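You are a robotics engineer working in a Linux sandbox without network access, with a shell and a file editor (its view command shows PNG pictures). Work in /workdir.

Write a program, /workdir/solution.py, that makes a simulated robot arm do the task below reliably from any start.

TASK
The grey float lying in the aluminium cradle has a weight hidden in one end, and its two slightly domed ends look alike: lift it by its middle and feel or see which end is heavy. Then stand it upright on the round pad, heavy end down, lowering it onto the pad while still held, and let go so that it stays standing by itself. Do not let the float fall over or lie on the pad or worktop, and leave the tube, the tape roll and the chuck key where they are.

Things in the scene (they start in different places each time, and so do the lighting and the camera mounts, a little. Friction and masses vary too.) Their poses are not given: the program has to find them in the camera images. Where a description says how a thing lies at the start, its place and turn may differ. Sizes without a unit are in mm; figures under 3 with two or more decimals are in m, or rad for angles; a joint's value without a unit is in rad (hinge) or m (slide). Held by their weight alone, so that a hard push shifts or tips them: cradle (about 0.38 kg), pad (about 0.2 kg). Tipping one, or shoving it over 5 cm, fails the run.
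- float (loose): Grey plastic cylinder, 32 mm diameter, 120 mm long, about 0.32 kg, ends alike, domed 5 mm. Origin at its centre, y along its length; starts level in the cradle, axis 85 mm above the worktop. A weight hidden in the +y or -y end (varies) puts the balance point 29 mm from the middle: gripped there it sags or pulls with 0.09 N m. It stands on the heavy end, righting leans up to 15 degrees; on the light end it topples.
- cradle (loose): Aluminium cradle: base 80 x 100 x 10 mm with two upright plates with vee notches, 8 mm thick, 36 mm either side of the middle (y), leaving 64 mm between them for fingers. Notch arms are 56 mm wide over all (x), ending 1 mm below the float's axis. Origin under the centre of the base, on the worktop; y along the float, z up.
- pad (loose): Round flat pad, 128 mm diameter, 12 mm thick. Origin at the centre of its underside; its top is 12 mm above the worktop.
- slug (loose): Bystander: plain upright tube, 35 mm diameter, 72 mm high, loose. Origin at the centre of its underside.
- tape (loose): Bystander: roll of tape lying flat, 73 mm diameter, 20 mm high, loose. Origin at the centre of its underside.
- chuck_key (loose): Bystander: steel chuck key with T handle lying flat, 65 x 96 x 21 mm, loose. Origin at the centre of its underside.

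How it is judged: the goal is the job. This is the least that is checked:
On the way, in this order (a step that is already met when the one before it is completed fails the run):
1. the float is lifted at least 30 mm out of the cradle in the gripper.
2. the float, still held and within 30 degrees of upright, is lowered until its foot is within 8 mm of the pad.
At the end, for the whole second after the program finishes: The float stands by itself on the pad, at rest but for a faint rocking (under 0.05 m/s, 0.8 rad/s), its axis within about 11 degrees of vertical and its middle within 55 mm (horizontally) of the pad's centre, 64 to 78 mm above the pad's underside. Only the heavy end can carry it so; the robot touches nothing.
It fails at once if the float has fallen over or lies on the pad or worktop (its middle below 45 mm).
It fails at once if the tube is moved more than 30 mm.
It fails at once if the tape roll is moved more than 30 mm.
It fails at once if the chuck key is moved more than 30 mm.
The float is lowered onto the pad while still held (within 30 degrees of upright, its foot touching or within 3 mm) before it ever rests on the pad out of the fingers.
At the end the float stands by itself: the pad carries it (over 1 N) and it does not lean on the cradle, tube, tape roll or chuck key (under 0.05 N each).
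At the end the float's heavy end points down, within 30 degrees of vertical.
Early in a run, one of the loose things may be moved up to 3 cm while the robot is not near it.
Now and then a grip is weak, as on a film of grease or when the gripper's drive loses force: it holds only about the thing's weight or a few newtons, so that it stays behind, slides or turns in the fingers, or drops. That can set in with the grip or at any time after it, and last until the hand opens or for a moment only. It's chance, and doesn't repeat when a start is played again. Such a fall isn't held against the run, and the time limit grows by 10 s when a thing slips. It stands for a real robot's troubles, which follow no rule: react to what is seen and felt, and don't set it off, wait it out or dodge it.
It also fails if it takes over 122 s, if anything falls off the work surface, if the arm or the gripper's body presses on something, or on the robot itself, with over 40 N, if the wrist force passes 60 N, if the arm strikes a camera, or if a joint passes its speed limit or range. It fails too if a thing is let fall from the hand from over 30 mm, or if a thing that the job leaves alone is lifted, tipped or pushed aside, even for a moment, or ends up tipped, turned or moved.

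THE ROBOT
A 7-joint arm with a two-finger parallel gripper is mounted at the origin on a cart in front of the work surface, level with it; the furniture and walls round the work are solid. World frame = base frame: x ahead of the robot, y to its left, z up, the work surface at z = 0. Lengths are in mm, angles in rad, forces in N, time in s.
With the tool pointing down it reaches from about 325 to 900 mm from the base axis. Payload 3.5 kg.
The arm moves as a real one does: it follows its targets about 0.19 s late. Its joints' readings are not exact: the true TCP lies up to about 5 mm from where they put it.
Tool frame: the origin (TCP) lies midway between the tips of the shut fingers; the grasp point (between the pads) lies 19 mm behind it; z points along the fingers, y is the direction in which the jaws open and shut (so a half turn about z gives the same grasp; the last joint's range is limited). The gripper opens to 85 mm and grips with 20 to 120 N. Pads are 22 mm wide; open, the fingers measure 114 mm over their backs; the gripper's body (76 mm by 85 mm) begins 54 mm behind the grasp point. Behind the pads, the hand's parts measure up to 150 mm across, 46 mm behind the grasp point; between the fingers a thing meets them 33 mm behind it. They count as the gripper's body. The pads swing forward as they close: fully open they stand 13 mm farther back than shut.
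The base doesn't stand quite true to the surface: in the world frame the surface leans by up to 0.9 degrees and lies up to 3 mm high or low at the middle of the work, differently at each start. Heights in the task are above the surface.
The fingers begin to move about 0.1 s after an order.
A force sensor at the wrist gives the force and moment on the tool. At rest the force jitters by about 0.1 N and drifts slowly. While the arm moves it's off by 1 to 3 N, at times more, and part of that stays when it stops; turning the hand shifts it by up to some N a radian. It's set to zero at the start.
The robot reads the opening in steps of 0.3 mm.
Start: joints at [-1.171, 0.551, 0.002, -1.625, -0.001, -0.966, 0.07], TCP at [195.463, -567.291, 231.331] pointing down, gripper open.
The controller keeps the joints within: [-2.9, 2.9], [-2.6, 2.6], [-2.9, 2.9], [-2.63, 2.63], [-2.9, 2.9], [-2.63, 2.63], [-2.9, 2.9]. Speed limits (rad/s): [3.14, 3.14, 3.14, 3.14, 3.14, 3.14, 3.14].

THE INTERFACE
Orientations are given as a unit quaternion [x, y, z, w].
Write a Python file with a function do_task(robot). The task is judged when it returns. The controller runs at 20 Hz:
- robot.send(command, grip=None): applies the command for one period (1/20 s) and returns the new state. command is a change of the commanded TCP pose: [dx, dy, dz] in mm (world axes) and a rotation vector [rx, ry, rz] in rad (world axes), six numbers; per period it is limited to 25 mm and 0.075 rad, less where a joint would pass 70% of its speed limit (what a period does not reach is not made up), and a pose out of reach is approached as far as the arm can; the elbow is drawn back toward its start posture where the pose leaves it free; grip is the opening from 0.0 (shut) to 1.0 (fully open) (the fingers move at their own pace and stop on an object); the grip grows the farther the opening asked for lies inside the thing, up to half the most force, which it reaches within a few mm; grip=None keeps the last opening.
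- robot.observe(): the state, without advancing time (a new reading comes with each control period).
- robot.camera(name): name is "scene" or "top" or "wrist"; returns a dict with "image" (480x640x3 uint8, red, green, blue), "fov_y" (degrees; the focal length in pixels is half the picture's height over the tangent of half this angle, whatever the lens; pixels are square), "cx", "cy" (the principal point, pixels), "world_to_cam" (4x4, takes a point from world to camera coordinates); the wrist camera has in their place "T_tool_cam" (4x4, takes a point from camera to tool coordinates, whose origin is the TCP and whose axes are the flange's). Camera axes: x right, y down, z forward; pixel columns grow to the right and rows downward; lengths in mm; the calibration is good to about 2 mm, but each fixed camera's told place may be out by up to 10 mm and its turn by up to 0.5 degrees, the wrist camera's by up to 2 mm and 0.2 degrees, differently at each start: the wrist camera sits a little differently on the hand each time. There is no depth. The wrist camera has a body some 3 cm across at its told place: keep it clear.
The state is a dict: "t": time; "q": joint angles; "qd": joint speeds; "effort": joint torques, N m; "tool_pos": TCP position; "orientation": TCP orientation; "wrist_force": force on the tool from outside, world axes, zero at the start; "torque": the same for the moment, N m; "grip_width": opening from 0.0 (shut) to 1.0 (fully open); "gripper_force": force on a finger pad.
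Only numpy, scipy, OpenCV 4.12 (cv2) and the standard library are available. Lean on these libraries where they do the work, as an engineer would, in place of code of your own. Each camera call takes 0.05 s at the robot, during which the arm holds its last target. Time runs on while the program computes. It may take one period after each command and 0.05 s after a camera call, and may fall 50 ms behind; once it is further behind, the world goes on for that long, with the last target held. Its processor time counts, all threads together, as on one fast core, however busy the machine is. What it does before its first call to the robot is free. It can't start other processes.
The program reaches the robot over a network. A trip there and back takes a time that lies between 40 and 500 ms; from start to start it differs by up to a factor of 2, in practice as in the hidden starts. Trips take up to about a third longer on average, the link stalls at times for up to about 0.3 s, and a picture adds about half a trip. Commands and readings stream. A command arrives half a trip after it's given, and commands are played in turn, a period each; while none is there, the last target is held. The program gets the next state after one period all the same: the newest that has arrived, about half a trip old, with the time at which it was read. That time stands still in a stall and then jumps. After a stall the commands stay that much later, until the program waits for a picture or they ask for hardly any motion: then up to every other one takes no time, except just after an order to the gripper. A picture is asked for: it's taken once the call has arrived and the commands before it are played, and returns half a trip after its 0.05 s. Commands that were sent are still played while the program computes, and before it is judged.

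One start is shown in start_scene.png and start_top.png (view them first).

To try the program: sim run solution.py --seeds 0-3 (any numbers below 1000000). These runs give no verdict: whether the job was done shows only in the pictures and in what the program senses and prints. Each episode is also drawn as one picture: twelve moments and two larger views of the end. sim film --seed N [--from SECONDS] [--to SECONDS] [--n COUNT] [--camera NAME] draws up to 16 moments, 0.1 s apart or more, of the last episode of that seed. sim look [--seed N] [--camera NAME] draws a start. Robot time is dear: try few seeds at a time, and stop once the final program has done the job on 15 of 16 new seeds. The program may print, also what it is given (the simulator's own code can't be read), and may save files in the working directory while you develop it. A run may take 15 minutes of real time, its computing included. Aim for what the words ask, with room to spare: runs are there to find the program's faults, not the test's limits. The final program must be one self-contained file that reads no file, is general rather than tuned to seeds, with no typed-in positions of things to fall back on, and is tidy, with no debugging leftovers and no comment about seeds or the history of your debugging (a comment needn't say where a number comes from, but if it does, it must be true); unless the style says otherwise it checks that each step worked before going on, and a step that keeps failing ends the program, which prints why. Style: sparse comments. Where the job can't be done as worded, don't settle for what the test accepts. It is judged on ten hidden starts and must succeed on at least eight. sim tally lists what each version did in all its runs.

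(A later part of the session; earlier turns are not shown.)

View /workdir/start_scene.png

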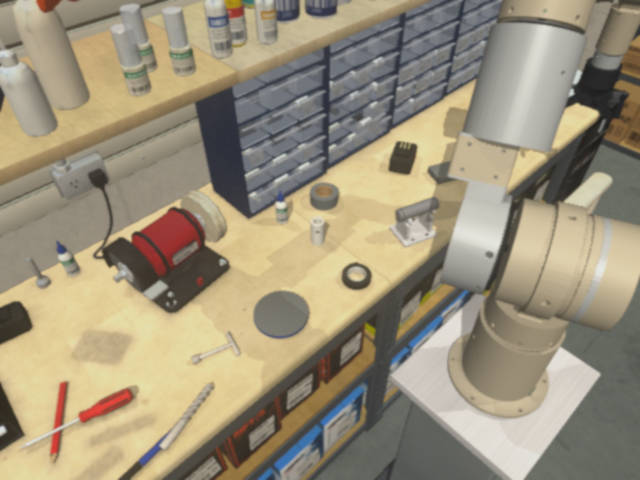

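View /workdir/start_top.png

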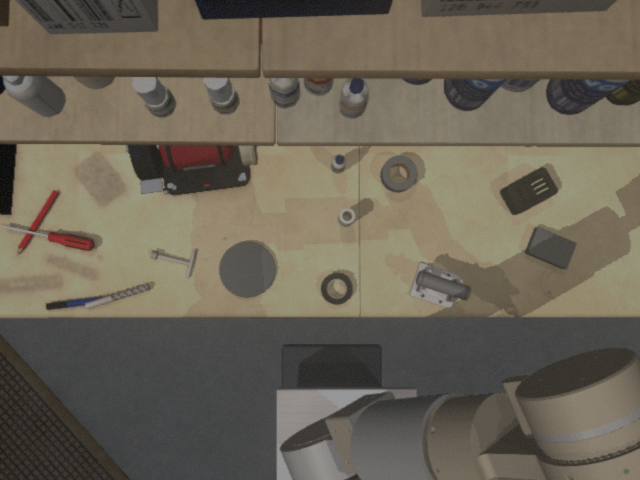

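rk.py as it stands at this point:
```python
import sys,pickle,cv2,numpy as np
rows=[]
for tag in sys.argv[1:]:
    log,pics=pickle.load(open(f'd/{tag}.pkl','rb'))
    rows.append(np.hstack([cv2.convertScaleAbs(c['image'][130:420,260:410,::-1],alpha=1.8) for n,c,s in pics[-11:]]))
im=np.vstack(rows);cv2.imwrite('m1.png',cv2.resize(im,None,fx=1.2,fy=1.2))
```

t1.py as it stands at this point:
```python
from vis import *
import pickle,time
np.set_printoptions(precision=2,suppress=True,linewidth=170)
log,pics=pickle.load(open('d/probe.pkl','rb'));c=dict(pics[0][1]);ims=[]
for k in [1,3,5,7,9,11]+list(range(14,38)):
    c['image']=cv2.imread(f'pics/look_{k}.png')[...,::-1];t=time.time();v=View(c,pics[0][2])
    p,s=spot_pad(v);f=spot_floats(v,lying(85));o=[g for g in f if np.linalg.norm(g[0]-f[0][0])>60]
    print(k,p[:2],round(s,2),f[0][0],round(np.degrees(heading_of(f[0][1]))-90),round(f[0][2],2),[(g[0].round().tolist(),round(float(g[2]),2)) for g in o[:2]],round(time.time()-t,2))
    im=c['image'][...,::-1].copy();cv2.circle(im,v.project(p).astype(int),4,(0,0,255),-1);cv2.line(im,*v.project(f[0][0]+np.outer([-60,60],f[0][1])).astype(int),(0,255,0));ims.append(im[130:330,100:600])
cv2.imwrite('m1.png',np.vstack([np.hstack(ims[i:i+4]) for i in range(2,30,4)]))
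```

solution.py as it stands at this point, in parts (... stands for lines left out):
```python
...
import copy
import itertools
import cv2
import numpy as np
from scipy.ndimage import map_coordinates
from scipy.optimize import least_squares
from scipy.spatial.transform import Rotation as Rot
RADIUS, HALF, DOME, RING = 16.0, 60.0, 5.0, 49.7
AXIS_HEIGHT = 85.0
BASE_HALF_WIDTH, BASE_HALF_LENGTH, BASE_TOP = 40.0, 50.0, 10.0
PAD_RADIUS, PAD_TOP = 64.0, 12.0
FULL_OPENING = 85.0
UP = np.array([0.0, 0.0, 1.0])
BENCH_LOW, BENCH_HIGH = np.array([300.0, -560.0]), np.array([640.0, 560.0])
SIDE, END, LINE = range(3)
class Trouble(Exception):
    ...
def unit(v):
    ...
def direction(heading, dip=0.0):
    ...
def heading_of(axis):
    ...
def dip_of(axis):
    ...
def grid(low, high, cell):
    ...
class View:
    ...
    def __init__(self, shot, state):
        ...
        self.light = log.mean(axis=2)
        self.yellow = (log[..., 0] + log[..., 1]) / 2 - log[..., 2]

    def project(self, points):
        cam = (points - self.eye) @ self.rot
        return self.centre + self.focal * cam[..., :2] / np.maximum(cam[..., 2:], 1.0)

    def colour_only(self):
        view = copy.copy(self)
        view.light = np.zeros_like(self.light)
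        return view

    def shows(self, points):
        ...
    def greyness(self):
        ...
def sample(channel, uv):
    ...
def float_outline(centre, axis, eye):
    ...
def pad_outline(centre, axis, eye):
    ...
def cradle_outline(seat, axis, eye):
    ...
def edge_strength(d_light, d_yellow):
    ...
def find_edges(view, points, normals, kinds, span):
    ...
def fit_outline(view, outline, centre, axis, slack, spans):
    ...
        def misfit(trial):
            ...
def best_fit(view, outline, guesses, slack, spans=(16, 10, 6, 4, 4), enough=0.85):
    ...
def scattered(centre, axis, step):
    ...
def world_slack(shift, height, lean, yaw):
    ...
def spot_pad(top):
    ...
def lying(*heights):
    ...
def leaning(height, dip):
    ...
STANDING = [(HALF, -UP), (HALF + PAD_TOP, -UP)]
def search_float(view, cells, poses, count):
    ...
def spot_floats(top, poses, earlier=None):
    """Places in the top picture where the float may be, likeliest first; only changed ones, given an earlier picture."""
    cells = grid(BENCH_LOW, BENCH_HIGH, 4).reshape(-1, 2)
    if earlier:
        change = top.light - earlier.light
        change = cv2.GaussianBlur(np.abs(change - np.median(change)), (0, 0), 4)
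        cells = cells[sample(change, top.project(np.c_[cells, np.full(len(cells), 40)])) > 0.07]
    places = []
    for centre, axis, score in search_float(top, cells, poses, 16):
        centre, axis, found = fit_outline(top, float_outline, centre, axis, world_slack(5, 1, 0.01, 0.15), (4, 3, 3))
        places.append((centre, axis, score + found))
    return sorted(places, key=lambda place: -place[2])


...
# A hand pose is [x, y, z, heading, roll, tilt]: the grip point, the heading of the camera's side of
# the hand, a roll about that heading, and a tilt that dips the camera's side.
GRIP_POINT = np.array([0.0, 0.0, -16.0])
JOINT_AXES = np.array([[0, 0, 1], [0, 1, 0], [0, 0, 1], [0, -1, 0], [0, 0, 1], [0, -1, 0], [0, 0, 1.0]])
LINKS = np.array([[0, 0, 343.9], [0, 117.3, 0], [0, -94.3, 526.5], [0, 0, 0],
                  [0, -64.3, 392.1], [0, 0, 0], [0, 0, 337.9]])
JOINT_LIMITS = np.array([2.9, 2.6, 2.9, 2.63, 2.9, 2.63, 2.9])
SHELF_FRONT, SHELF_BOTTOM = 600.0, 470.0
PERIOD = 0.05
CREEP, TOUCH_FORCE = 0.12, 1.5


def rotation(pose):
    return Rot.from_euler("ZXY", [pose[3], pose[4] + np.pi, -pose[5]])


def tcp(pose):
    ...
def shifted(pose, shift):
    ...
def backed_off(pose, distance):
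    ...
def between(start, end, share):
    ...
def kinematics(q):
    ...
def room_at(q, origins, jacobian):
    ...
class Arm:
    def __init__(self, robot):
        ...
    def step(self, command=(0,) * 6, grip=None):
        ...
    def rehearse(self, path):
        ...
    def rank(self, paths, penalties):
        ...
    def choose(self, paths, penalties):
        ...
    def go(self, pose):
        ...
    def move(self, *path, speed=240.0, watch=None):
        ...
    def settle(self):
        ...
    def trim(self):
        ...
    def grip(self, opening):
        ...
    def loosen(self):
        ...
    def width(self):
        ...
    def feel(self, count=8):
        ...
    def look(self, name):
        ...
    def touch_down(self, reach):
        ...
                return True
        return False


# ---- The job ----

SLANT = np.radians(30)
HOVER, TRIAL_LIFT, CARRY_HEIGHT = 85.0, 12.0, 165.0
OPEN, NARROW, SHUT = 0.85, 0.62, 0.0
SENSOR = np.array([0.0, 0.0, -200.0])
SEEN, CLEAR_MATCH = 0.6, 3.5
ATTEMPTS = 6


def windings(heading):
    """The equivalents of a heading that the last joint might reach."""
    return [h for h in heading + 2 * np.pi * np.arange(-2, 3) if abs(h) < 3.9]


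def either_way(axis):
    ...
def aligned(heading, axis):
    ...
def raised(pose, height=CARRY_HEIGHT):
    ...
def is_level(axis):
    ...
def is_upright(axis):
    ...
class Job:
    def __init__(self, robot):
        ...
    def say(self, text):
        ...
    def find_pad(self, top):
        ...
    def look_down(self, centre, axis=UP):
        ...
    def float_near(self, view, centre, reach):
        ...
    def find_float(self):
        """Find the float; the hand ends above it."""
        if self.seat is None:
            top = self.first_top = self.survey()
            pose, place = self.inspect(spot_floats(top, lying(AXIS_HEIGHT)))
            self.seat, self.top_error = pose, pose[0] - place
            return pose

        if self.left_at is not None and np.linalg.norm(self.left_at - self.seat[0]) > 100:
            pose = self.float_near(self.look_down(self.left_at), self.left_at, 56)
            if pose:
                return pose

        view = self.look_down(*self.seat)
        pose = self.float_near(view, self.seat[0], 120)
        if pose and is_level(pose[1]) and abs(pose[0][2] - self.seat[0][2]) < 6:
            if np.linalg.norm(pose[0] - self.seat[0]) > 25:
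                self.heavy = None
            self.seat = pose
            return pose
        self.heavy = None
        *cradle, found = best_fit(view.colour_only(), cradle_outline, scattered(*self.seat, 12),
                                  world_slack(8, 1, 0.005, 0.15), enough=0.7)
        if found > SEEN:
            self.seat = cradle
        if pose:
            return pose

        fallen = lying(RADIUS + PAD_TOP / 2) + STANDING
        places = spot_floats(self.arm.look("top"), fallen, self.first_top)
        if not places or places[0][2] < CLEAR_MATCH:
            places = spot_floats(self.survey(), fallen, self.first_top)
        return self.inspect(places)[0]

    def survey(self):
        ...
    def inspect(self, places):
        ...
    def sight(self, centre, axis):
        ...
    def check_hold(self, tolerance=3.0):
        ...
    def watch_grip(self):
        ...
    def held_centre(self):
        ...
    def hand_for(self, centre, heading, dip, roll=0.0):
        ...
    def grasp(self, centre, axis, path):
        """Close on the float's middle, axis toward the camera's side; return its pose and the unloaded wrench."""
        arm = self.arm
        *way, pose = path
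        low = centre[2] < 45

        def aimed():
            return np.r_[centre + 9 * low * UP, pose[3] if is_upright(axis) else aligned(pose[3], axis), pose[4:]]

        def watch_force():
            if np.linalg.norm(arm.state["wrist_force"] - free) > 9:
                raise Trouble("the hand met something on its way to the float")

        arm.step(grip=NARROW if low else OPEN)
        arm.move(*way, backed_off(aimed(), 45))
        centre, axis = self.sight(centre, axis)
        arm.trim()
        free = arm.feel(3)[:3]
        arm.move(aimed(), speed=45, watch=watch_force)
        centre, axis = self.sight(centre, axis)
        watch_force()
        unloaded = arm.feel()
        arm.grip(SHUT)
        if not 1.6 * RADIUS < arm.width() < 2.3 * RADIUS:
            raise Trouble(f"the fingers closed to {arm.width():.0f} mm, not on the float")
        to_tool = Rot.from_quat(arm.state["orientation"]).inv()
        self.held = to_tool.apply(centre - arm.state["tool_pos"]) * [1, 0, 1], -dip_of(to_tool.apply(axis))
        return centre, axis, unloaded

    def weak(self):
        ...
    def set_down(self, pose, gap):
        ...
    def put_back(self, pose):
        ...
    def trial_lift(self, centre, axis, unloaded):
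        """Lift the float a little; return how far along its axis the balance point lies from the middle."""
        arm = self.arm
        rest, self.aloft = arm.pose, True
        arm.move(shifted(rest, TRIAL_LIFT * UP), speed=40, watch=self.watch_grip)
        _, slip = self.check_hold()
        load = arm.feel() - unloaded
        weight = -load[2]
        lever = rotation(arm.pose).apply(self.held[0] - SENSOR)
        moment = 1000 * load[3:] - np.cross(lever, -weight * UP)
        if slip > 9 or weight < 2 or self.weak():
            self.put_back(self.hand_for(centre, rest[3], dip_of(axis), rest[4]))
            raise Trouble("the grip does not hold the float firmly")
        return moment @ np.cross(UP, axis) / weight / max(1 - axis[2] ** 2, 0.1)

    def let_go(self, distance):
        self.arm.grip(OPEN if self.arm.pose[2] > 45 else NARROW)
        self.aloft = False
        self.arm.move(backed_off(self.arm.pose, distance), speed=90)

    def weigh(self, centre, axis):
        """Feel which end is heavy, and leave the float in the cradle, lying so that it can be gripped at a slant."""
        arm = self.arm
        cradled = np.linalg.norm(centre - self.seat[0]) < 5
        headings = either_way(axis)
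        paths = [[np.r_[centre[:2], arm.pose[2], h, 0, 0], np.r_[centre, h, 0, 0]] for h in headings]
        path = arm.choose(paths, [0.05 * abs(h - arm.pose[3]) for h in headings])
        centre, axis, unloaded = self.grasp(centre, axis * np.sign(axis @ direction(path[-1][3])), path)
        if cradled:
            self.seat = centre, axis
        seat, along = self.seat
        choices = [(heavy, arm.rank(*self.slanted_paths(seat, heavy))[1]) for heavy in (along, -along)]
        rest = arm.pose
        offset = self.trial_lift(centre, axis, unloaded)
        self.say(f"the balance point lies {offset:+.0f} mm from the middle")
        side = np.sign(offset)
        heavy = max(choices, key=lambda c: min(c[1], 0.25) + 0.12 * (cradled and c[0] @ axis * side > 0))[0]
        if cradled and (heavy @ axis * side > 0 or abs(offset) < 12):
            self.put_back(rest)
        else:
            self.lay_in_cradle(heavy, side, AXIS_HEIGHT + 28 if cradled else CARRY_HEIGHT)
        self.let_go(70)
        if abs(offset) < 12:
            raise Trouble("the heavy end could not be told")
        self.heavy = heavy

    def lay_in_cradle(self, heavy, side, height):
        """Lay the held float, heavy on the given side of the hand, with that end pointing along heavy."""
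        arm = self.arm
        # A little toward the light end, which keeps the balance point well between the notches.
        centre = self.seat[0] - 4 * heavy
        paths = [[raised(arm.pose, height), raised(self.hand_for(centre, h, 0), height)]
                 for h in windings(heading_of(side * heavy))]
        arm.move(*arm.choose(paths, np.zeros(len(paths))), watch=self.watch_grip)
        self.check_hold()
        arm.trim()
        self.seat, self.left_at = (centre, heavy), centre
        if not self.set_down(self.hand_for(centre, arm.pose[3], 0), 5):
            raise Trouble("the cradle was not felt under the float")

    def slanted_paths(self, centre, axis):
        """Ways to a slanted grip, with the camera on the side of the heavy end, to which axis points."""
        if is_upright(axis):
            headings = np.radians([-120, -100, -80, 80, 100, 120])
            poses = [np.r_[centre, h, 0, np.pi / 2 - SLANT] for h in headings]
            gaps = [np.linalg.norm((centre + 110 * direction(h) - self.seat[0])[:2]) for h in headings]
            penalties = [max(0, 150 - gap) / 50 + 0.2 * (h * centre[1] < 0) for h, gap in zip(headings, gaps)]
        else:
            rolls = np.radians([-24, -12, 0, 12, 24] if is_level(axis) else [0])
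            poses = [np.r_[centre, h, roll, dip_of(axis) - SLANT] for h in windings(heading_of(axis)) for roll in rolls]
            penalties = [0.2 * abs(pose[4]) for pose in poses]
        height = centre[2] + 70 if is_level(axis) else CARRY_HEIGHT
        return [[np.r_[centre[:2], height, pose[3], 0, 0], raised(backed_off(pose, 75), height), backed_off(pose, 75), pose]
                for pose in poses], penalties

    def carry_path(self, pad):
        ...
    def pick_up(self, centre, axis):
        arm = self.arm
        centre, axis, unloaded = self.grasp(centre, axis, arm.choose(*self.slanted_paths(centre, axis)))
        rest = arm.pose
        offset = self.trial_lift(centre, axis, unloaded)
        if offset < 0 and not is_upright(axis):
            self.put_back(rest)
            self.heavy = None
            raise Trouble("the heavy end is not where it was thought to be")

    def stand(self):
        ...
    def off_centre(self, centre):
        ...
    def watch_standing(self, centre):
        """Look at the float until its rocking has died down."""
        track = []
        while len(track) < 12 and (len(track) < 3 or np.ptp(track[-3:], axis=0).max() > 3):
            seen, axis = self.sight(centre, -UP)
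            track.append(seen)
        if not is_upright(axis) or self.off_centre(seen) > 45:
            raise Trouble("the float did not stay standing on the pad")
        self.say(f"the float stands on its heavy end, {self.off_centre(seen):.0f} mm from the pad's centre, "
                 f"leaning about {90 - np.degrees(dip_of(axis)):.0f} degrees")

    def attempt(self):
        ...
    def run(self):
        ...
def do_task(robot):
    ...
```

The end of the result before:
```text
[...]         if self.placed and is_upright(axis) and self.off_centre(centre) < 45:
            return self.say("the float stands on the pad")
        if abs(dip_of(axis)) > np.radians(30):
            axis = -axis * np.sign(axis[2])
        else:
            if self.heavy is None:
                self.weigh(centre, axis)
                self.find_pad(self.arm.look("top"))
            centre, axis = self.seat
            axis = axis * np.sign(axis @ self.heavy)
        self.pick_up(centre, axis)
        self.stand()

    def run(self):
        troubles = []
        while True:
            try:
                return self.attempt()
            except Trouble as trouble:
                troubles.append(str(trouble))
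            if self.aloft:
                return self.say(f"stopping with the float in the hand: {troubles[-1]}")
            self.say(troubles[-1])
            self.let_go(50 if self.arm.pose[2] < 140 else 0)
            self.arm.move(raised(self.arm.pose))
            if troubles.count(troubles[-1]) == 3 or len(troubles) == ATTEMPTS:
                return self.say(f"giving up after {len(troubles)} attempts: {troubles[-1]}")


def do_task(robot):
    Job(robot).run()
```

```bash
cd /workdir; python3 - <<'E'
s=open('vis.py').read()
s=s.replace('''"""Places in the top picture where the float may be, likeliest first; only changed ones, given an earlier picture."""''','''"""Places where the float may be, likeliest first; given an earlier picture, only places that changed."""''')
open('vis.py','w').write(s)
s=open('arm.py').read()
s=s.replace("SHELF_FRONT, SHELF_BOTTOM = 600.0, 470.0\n","SHELF_FRONT, SHELF_BOTTOM = 600.0, 470.0  # the fixed shelves overhang the back of the bench\n").replace("CREEP, TOUCH_FORCE = 0.12, 1.5\n","CREEP, TOUCH_FORCE = 0.12, 1.5  # mm a period, N\n")
open('arm.py','w').write(s)
s=open('job.py').read()
s=s.replace('''        return [[np.r_[centre[:2], height, pose[3], 0, 0], raised(backed_off(pose, 75), height), backed_off(pose, 75), pose]
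                for pose in poses], penalties
''','''        paths = []
        for pose in poses:
            back = backed_off(pose, 75)
            paths.append([np.r_[centre[:2], height, pose[3], 0, 0], raised(back, height), back, pose])
        return paths, penalties
''')
s=s.replace("SENSOR = np.array([0.0, 0.0, -200.0])\n","SENSOR = np.array([0.0, 0.0, -200.0])  # the point about which the wrist reads moments\n")
s=s.replace("ATTEMPTS = 6\n","ATTEMPTS, LAST_LOOK = 6, 114.0\n")
s=s.replace('''        while len(track) < 12 and (len(track) < 3 or np.ptp(track[-3:], axis=0).max() > 3):
            seen, axis = self.sight(centre, -UP)
            track.append(seen)
''','''        for _ in range(12):
            seen, axis = self.sight(centre, -UP)
            track.append(seen)
            if (len(track) > 2 and np.ptp(track[-3:], axis=0).max() < 3) or self.arm.state["t"] > LAST_LOOK:
                break
''')
open('job.py','w').write(s)
E
cat vis.py arm.py job.py | grep -v '#DBG' > solution.py; awk 'length>120{print FILENAME": "FNR}' solution.py; sim run solution.py --seeds 100-103
```

```text
seed 100: ran (67.02 s, 0.93 s of it while the program computed)
  peaks (forces smoothed over 0.04 s; joint_speed as a share of its limit): {'wrist_N': 16.99, 'joint_speed': 0.46}
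  printed:
    [ 17.2 s] the balance point lies +29 mm from the middle
    [ 65.5 s] the float stands on its heavy end, 6 mm from the pad's centre, leaning about 4 degrees
seed 101: ran (53.58 s, 0.86 s of it while the program computed)
  peaks (forces smoothed over 0.04 s; joint_speed as a share of its limit): {'wrist_N': 13.49, 'joint_speed': 0.51}
  printed:
    [ 14.0 s] the balance point lies -26 mm from the middle
    [ 52.1 s] the float stands on its heavy end, 6 mm from the pad's centre, leaning about 7 degrees
seed 102: stopped at 42.59 s: the force at the wrist passed 60 N (42.59 s, 1.46 s of it while the program computed)
  peaks (forces smoothed over 0.04 s; joint_speed as a share of its limit): {'wrist_N': 60.21, 'joint_speed': 0.42}
  printed:
    [ 16.6 s] the balance point lies -13 mm from the middle
seed 103: ran (82.4 s, 3.03 s of it while the program computed)
  peaks (forces smoothed over 0.04 s; joint_speed as a share of its limit): {'wrist_N': 21.92, 'joint_speed': 0.46}
  printed:
    [ 16.1 s] the balance point lies +28 mm from the middle
    [ 33.5 s] the float has moved 10 mm in the fingers
    [ 36.5 s] the grip does not hold the float firmly
    [ 80.6 s] the float stands on its heavy end, 6 mm from the pad's centre, leaning about 6 degrees
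seed 100 drawn, picture: /workdir/pics/film_21_100.png
seed 101 drawn, picture: /workdir/pics/film_21_101.png
seed 102 drawn, picture: /workdir/pics/film_21_102.png
seed 103 drawn, picture: /workdir/pics/film_21_103.png
4 run
```

```bash
cd /workdir; sim film --seed 102 --from 12 --to 42.6 --n 16 --camera wrist; sim film --seed 102 --from 35 --to 42.6 --n 16 --camera wrist
```

View /workdir/pics/film_21_102.png

```text
picture: /workdir/pics/part_7_102.png
picture: /workdir/pics/part_8_102.png
```

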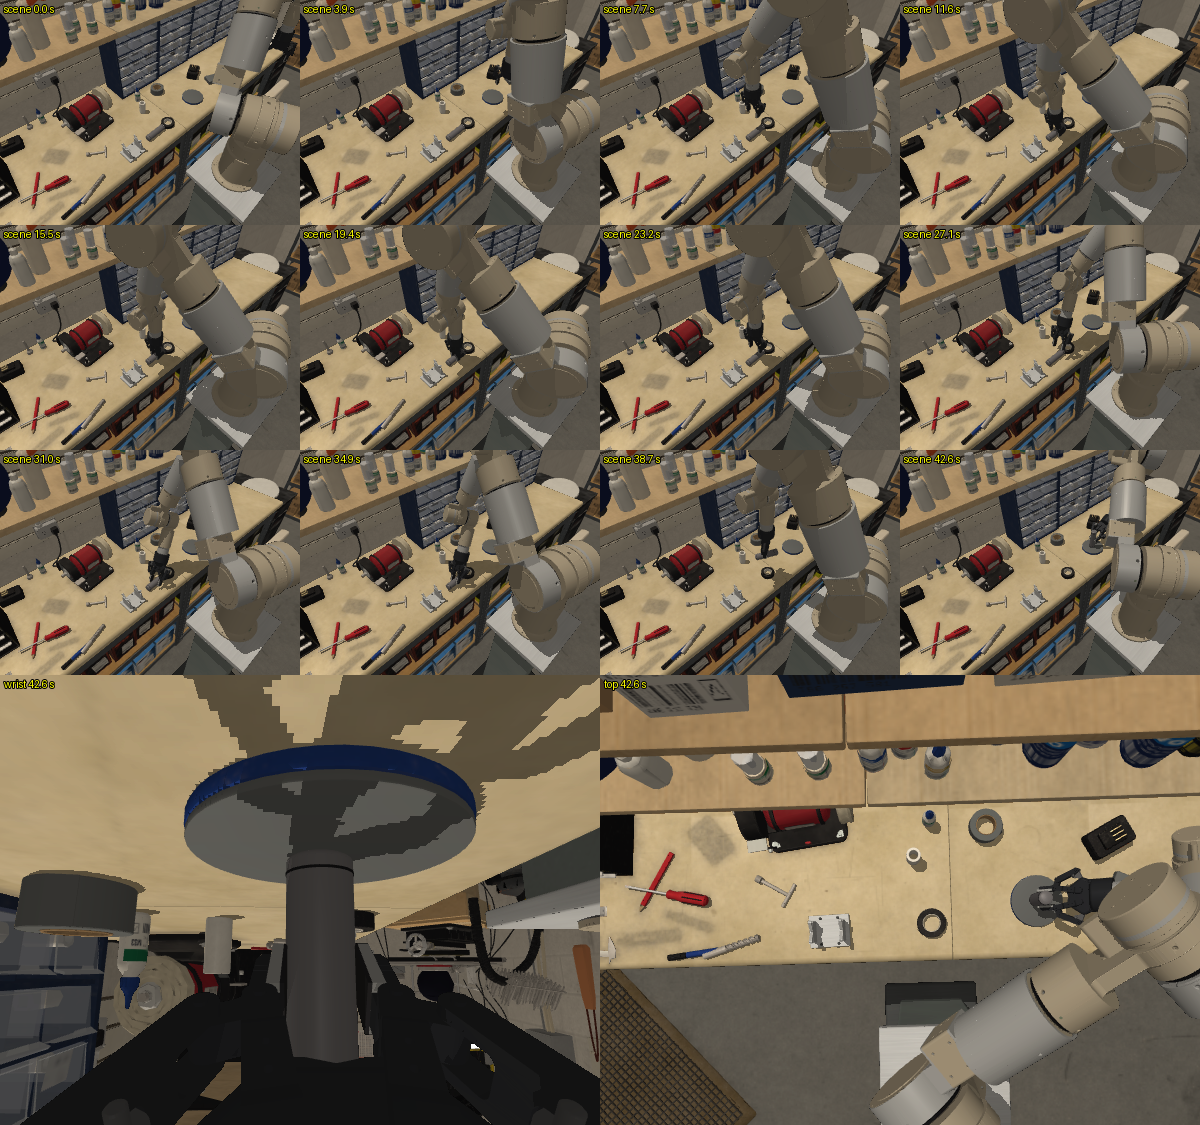

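```bash
cd /workdir; sim look --seed 102 --camera top; for s in $(seq 200 247); do sim look --seed $s --camera top; done | tail -1; python3 - <<'E'
import cv2,numpy as np
ims=[cv2.imread(f'pics/look_{k}.png')[170:320,130:520] for k in range(38,87)]+[np.zeros((150,390,3),np.uint8)]
cv2.imwrite('m1.png',np.vstack([np.hstack(ims[i:i+5]) for i in range(0,50,5)]))
E
```

View /workdir/m1.png

```text
picture: /workdir/pics/look_38.png
picture: /workdir/pics/look_86.png
```

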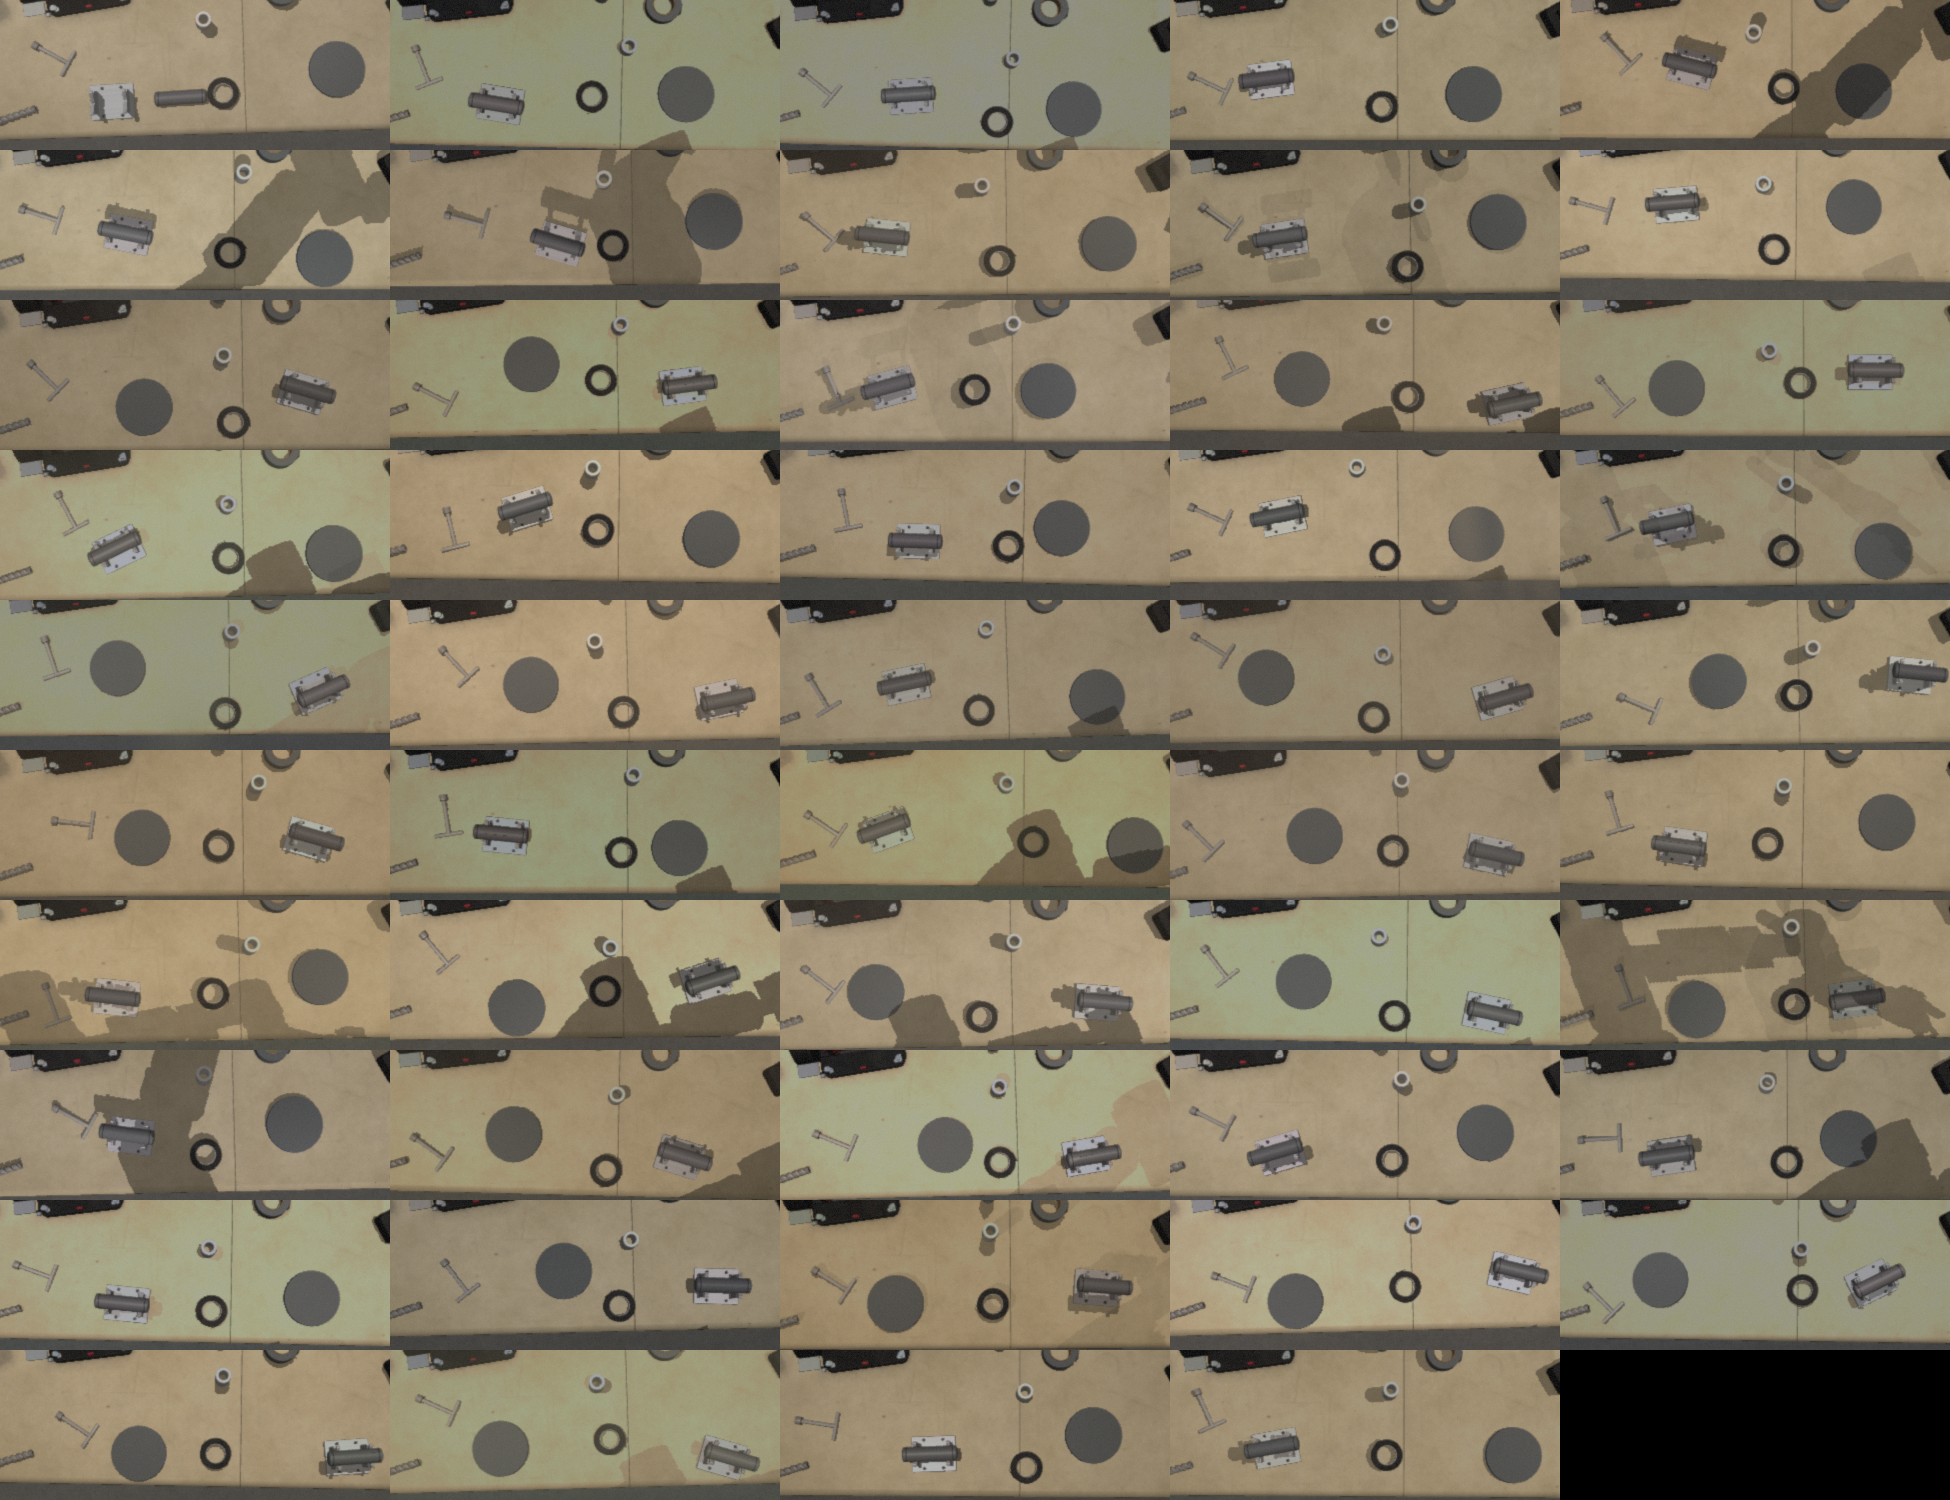

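```bash
cd /workdir; cat > t11.py <<'E'
src=open('solution.py').read();exec(src)
import pickle
np.set_printoptions(precision=2,suppress=True,linewidth=170)
for tag in ('88049','57227','61538','80946','82508','94898','75079','318224'):
    log,pics=pickle.load(open(f'd/{tag}.pkl','rb'));v=View(*pics[1][1:]);c,a=Job.float_near(None,v,v.tool[:3,3],56)
    o=[]
    for d in (0,-8,8):
        c2,a2,f=best_fit(v.colour_only(),cradle_outline,scattered(c+d*a,a,6)[:5],world_slack(8,1,.005,.05),(10,6,4,4),enough=.7);o.append([(c2-c)@a,(c2-c)@np.cross(UP,a),f])
    print(tag,np.array(o).ravel())
log,pics=pickle.load(open('d/probe.pkl','rb'));cc=dict(pics[0][1]);O=[]
for k in range(39,87):
    cc['image']=cv2.imread(f'pics/look_{k}.png')[...,::-1];v=View(cc,pics[0][2]);P=spot_floats(v,lying(85));c,a,s=P[0];a=a*np.sign(a[1]);p,ps=spot_pad(v)
    c2,a2,f=best_fit(v.colour_only(),cradle_outline,scattered(c,a,5)[:5],world_slack(8,1,.005,.05),(4,3,3),enough=.7)
    print(k,c[:2].round(),round(s,2),'next',round(next(q[2] for q in P if np.linalg.norm(q[0]-c)>60),2),p[:2],round(ps,2),'off %.1f %.2f'%((c2-c)@a,f))
E
python3 t11.py
```

```text
88049 [0.19 0.44 0.61 0.29 0.41 0.64 0.25 0.45 0.61]
57227 [2.94 0.88 0.61 3.06 0.89 0.61 3.16 0.86 0.61]
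61538 [ 2.05 -0.15  0.61  1.78 -0.17  0.61  1.92 -0.15  0.61]
80946 [2.14 0.73 0.64 2.33 0.82 0.64 2.12 0.74 0.64]
82508 [ 1.94 -1.33  0.63  1.96 -1.31  0.65  2.01 -1.32  0.65]
94898 [-0.65  1.04  0.62 -0.65  1.07  0.62 -0.59  1.08  0.62]
75079 [-3.1   0.86  0.68 -3.06  0.86  0.68 -3.12  0.87  0.66]
318224 [0.79 0.4  0.61 0.68 0.4  0.64 0.7  0.4  0.61]
39 [373. 257.] 3.8 next 2.94 [ 384. -158.] 1.0 off 0.6 0.90
40 [392. 211.] 3.53 next 2.92 [ 350. -152.] 0.83 off 0.7 0.66
41 [427. 278.] 3.94 next 3.29 [ 384. -176.] 1.0 off 2.1 0.90
42 [453. 206.] 3.82 next 2.81 [ 390. -176.] 1.0 off 0.8 0.83
43 [417. 216.] 3.83 next 2.82 [ 350. -222.] 0.81 off -0.4 0.83
44 [394. 127.] 3.97 next 3.35 [ 434. -222.] 0.99 off -5.4 0.81
45 [412. 266.] 3.9 next 2.44 [ 384. -232.] 0.99 off -0.4 0.92
46 [408. 250.] 3.89 next 2.93 [ 432. -232.] 1.0 off -0.1 0.90
47 [481. 241.] 3.46 next 2.78 [ 468. -156.] 0.99 off 1.8 0.83
48 [ 395. -171.] 3.81 next 2.88 [362. 182.] 0.92 off -5.6 0.79
49 [ 406. -152.] 3.73 next 2.84 [458. 186.] 0.99 off -2.1 0.71
50 [410. 253.] 3.79 next 2.85 [394. -96.] 0.99 off 1.0 0.90
51 [ 363. -246.] 3.18 next 2.89 [426. 208.] 0.99 off -5.4 0.75
52 [ 436. -188.] 3.38 next 2.64 [406. 244.] 0.99 off -6.8 0.73
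53 [385. 239.] 3.55 next 2.52 [ 362. -244.] 0.94 off 1.0 0.85
54 [473. 194.] 3.99 next 3.03 [ 396. -216.] 1.0 off 2.2 0.77
55 [399. 197.] 3.72 next 2.9 [ 420. -128.] 1.0 off -1.5 0.81
56 [455. 253.] 3.88 next 2.83 [ 406. -182.] 0.98 off -0.3 0.79
57 [439. 254.] 3.64 next 2.89 [ 368. -220.] 1.0 off -0.3 0.88
58 [ 391. -202.] 3.4 next 2.57 [450. 240.] 0.99 off -2.8 0.70
59 [ 373. -233.] 3.42 next 2.77 [412. 188.] 0.99 off -2.2 0.73
60 [416. 217.] 3.79 next 2.91 [ 376. -206.] 0.99 off 4.4 0.71
61 [ 377. -228.] 3.62 next 2.51 [430. 288.] 0.99 off -2.2 0.73
62 [ 429. -282.] 3.79 next 2.82 [418. 148.] 0.99 off -2.0 0.79
63 [ 399. -189.] 3.96 next 2.26 [406. 186.] 0.99 off -1.6 0.81
64 [415. 246.] 3.96 next 2.91 [ 376. -144.] 1.0 off 0.1 0.87
65 [427. 261.] 3.54 next 2.67 [ 378. -292.] 0.99 off 2.3 0.85
66 [ 364. -208.] 3.69 next 2.46 [408. 180.] 0.99 off -2.9 0.77
67 [389. 230.] 3.85 next 3.17 [ 432. -230.] 1.0 off -1.1 0.88
68 [388. 243.] 3.99 next 2.85 [ 422. -214.] 1.0 off -0.1 0.88
69 [ 431. -172.] 3.55 next 2.89 [360. 220.] 0.91 off 0.0 0.00
70 [ 369. -207.] 3.59 next 2.79 [398. 290.] 1.0 off -1.7 0.79
71 [ 345. -204.] 3.83 next 2.91 [420. 204.] 0.99 off -3.7 0.73
72 [ 376. -147.] 3.83 next 2.99 [356. 198.] 0.86 off -4.9 0.77
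73 [413. 213.] 3.6 next 2.8 [ 430. -156.] 1.0 off -2.5 0.90
74 [ 360. -143.] 3.7 next 2.63 [414. 228.] 0.99 off -3.7 0.85
75 [ 359. -180.] 3.54 next 2.74 [388. 134.] 0.99 off -2.6 0.71
76 [377. 259.] 3.96 next 2.81 [ 408. -202.] 1.0 off -0.4 0.92
77 [370. 256.] 3.78 next 2.84 [ 396. -142.] 1.0 off 0.9 0.90
78 [374. 224.] 3.82 next 2.77 [ 374. -194.] 1.0 off -2.6 0.81
79 [ 403. -224.] 3.78 next 2.99 [442. 114.] 1.0 off -5.1 0.81
80 [ 402. -206.] 3.6 next 3.0 [372. 246.] 1.0 off -0.6 0.77
81 [ 432. -261.] 3.62 next 2.79 [378. 224.] 0.95 off -5.6 0.71
82 [ 412. -194.] 3.39 next 2.91 [424. 280.] 0.99 off -0.1 0.70
83 [ 356. -269.] 3.46 next 2.96 [370. 194.] 0.98 off -7.3 0.71
84 [ 356. -242.] 3.66 next 2.19 [382. 258.] 0.99 off -1.0 0.77
85 [371. 164.] 3.71 next 2.92 [ 402. -198.] 1.0 off -3.2 0.85
86 [387. 267.] 3.99 next 2.92 [ 358. -264.] 0.89 off 1.4 0.90
```

```bash
cd /workdir; python3 - <<'E'
s=open('vis.py').read()
s=s.replace("    def colour_only(self):",'''    def at_height(self, point, height):
        """The point at that height on the same line of sight."""
        return self.eye + (point - self.eye) * (height - self.eye[2]) / (point[2] - self.eye[2])

    def colour_only(self):''')
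open('vis.py','w').write(s)
s=open('job.py').read()
s=s.replace('''            self.seat, self.top_error = pose, pose[0] - place
''','''            if pose[0][2] < LOW:
                self.say("the float lies on the worktop, not in the cradle")
            height = RADIUS if pose[0][2] < LOW else AXIS_HEIGHT
            self.seat, self.top_error = pose, np.clip(pose[0] - top.at_height(place, height), -SURVEY_ERROR, SURVEY_ERROR)
''').replace("pose, np.clip(pose[0] - top.at_height(place, height), -SURVEY_ERROR, SURVEY_ERROR)","pose, np.clip(pose[0] - top.at_height(place, height), -TOP_ERROR, TOP_ERROR)")
s=s.replace("SEEN, CLEAR_MATCH","TOP_ERROR = np.array([25.0, 25.0, 10.0])\nSEEN, CLEAR_MATCH")
s=s.replace("HOVER, TRIAL_LIFT, CARRY_HEIGHT = 85.0, 12.0, 165.0\n","HOVER, TRIAL_LIFT, CARRY_HEIGHT, LOW = 85.0, 12.0, 165.0, 45.0\nSETBACK = 3.0  # the float goes back this far toward its light end, to keep its balance point between the notches\n")
s=s.replace("low = centre[2] < 45","low = centre[2] < LOW").replace("self.arm.pose[2] > 45 else","self.arm.pose[2] > LOW else")
s=s.replace("[-24, -12, 0, 12, 24] if is_level(axis) else","[-24, -12, 0, 12, 24] if is_level(axis) and centre[2] > LOW else")
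s=s.replace("        rest, self.aloft = arm.pose, True\n","        rest, angle, self.aloft = arm.pose, self.held[1], True\n")
s=s.replace('''            self.put_back(self.hand_for(centre, rest[3]''','''            sag = np.clip((self.held[1] - angle) / 0.1, -1, 1) * is_level(axis)
            self.put_back(self.hand_for(centre - SETBACK * sag * axis, rest[3]''')
s=s.replace('''            self.put_back(rest)
        else:
            self.lay''','''            self.seat = centre - SETBACK * side * axis, axis
            self.put_back(shifted(rest, self.seat[0] - centre))
        else:
            self.lay''')
s=s.replace('''        # A little toward the light end, which keeps the balance point well between the notches.
        centre = self.seat[0] - 4 * heavy
''','''        centre = self.seat[0] - 2 * SETBACK * heavy
''')
open('job.py','w').write(s)
E
cat vis.py arm.py job.py | grep -v '#DBG' > solution.py; awk 'length>120{print FILENAME": "FNR}' solution.py; sim run solution.py --seeds 104-107
```

```text
seed 104: ran (70.82 s, 3.33 s of it while the program computed)
  peaks (forces smoothed over 0.04 s; joint_speed as a share of its limit): {'wrist_N': 14.94, 'joint_speed': 0.39}
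  printed:
    [ 17.0 s] the float has moved 4 mm in the fingers
    [ 17.4 s] the balance point lies +32 mm from the middle
    [ 69.0 s] the float stands on its heavy end, 7 mm from the pad's centre, leaning about 6 degrees
seed 105: ran (64.02 s, 1.46 s of it while the program computed)
  peaks (forces smoothed over 0.04 s; joint_speed as a share of its limit): {'wrist_N': 17.97, 'joint_speed': 0.44}
  printed:
    [ 17.7 s] the balance point lies -27 mm from the middle
    [ 62.5 s] the float stands on its heavy end, 6 mm from the pad's centre, leaning about 5 degrees
seed 106: stopped at 17.50 s: the force at the wrist passed 60 N (17.5 s, 0.78 s of it while the program computed)
  peaks (forces smoothed over 0.04 s; joint_speed as a share of its limit): {'wrist_N': 60.7, 'joint_speed': 0.2}
  printed:
    [ 15.7 s] the float has moved 10 mm in the fingers
seed 107: ran (64.51 s, 1.62 s of it while the program computed)
  peaks (forces smoothed over 0.04 s; joint_speed as a share of its limit): {'wrist_N': 17.54, 'joint_speed': 0.42}
  printed:
    [ 17.4 s] the balance point lies -31 mm from the middle
    [ 62.6 s] the float stands on its heavy end, 7 mm from the pad's centre, leaning about 7 degrees
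seed 104 drawn, picture: /workdir/pics/film_25_104.png
seed 105 drawn, picture: /workdir/pics/film_25_105.png
seed 106 drawn, picture: /workdir/pics/film_25_106.png
seed 107 drawn, picture: /workdir/pics/film_25_107.png
4 run
```

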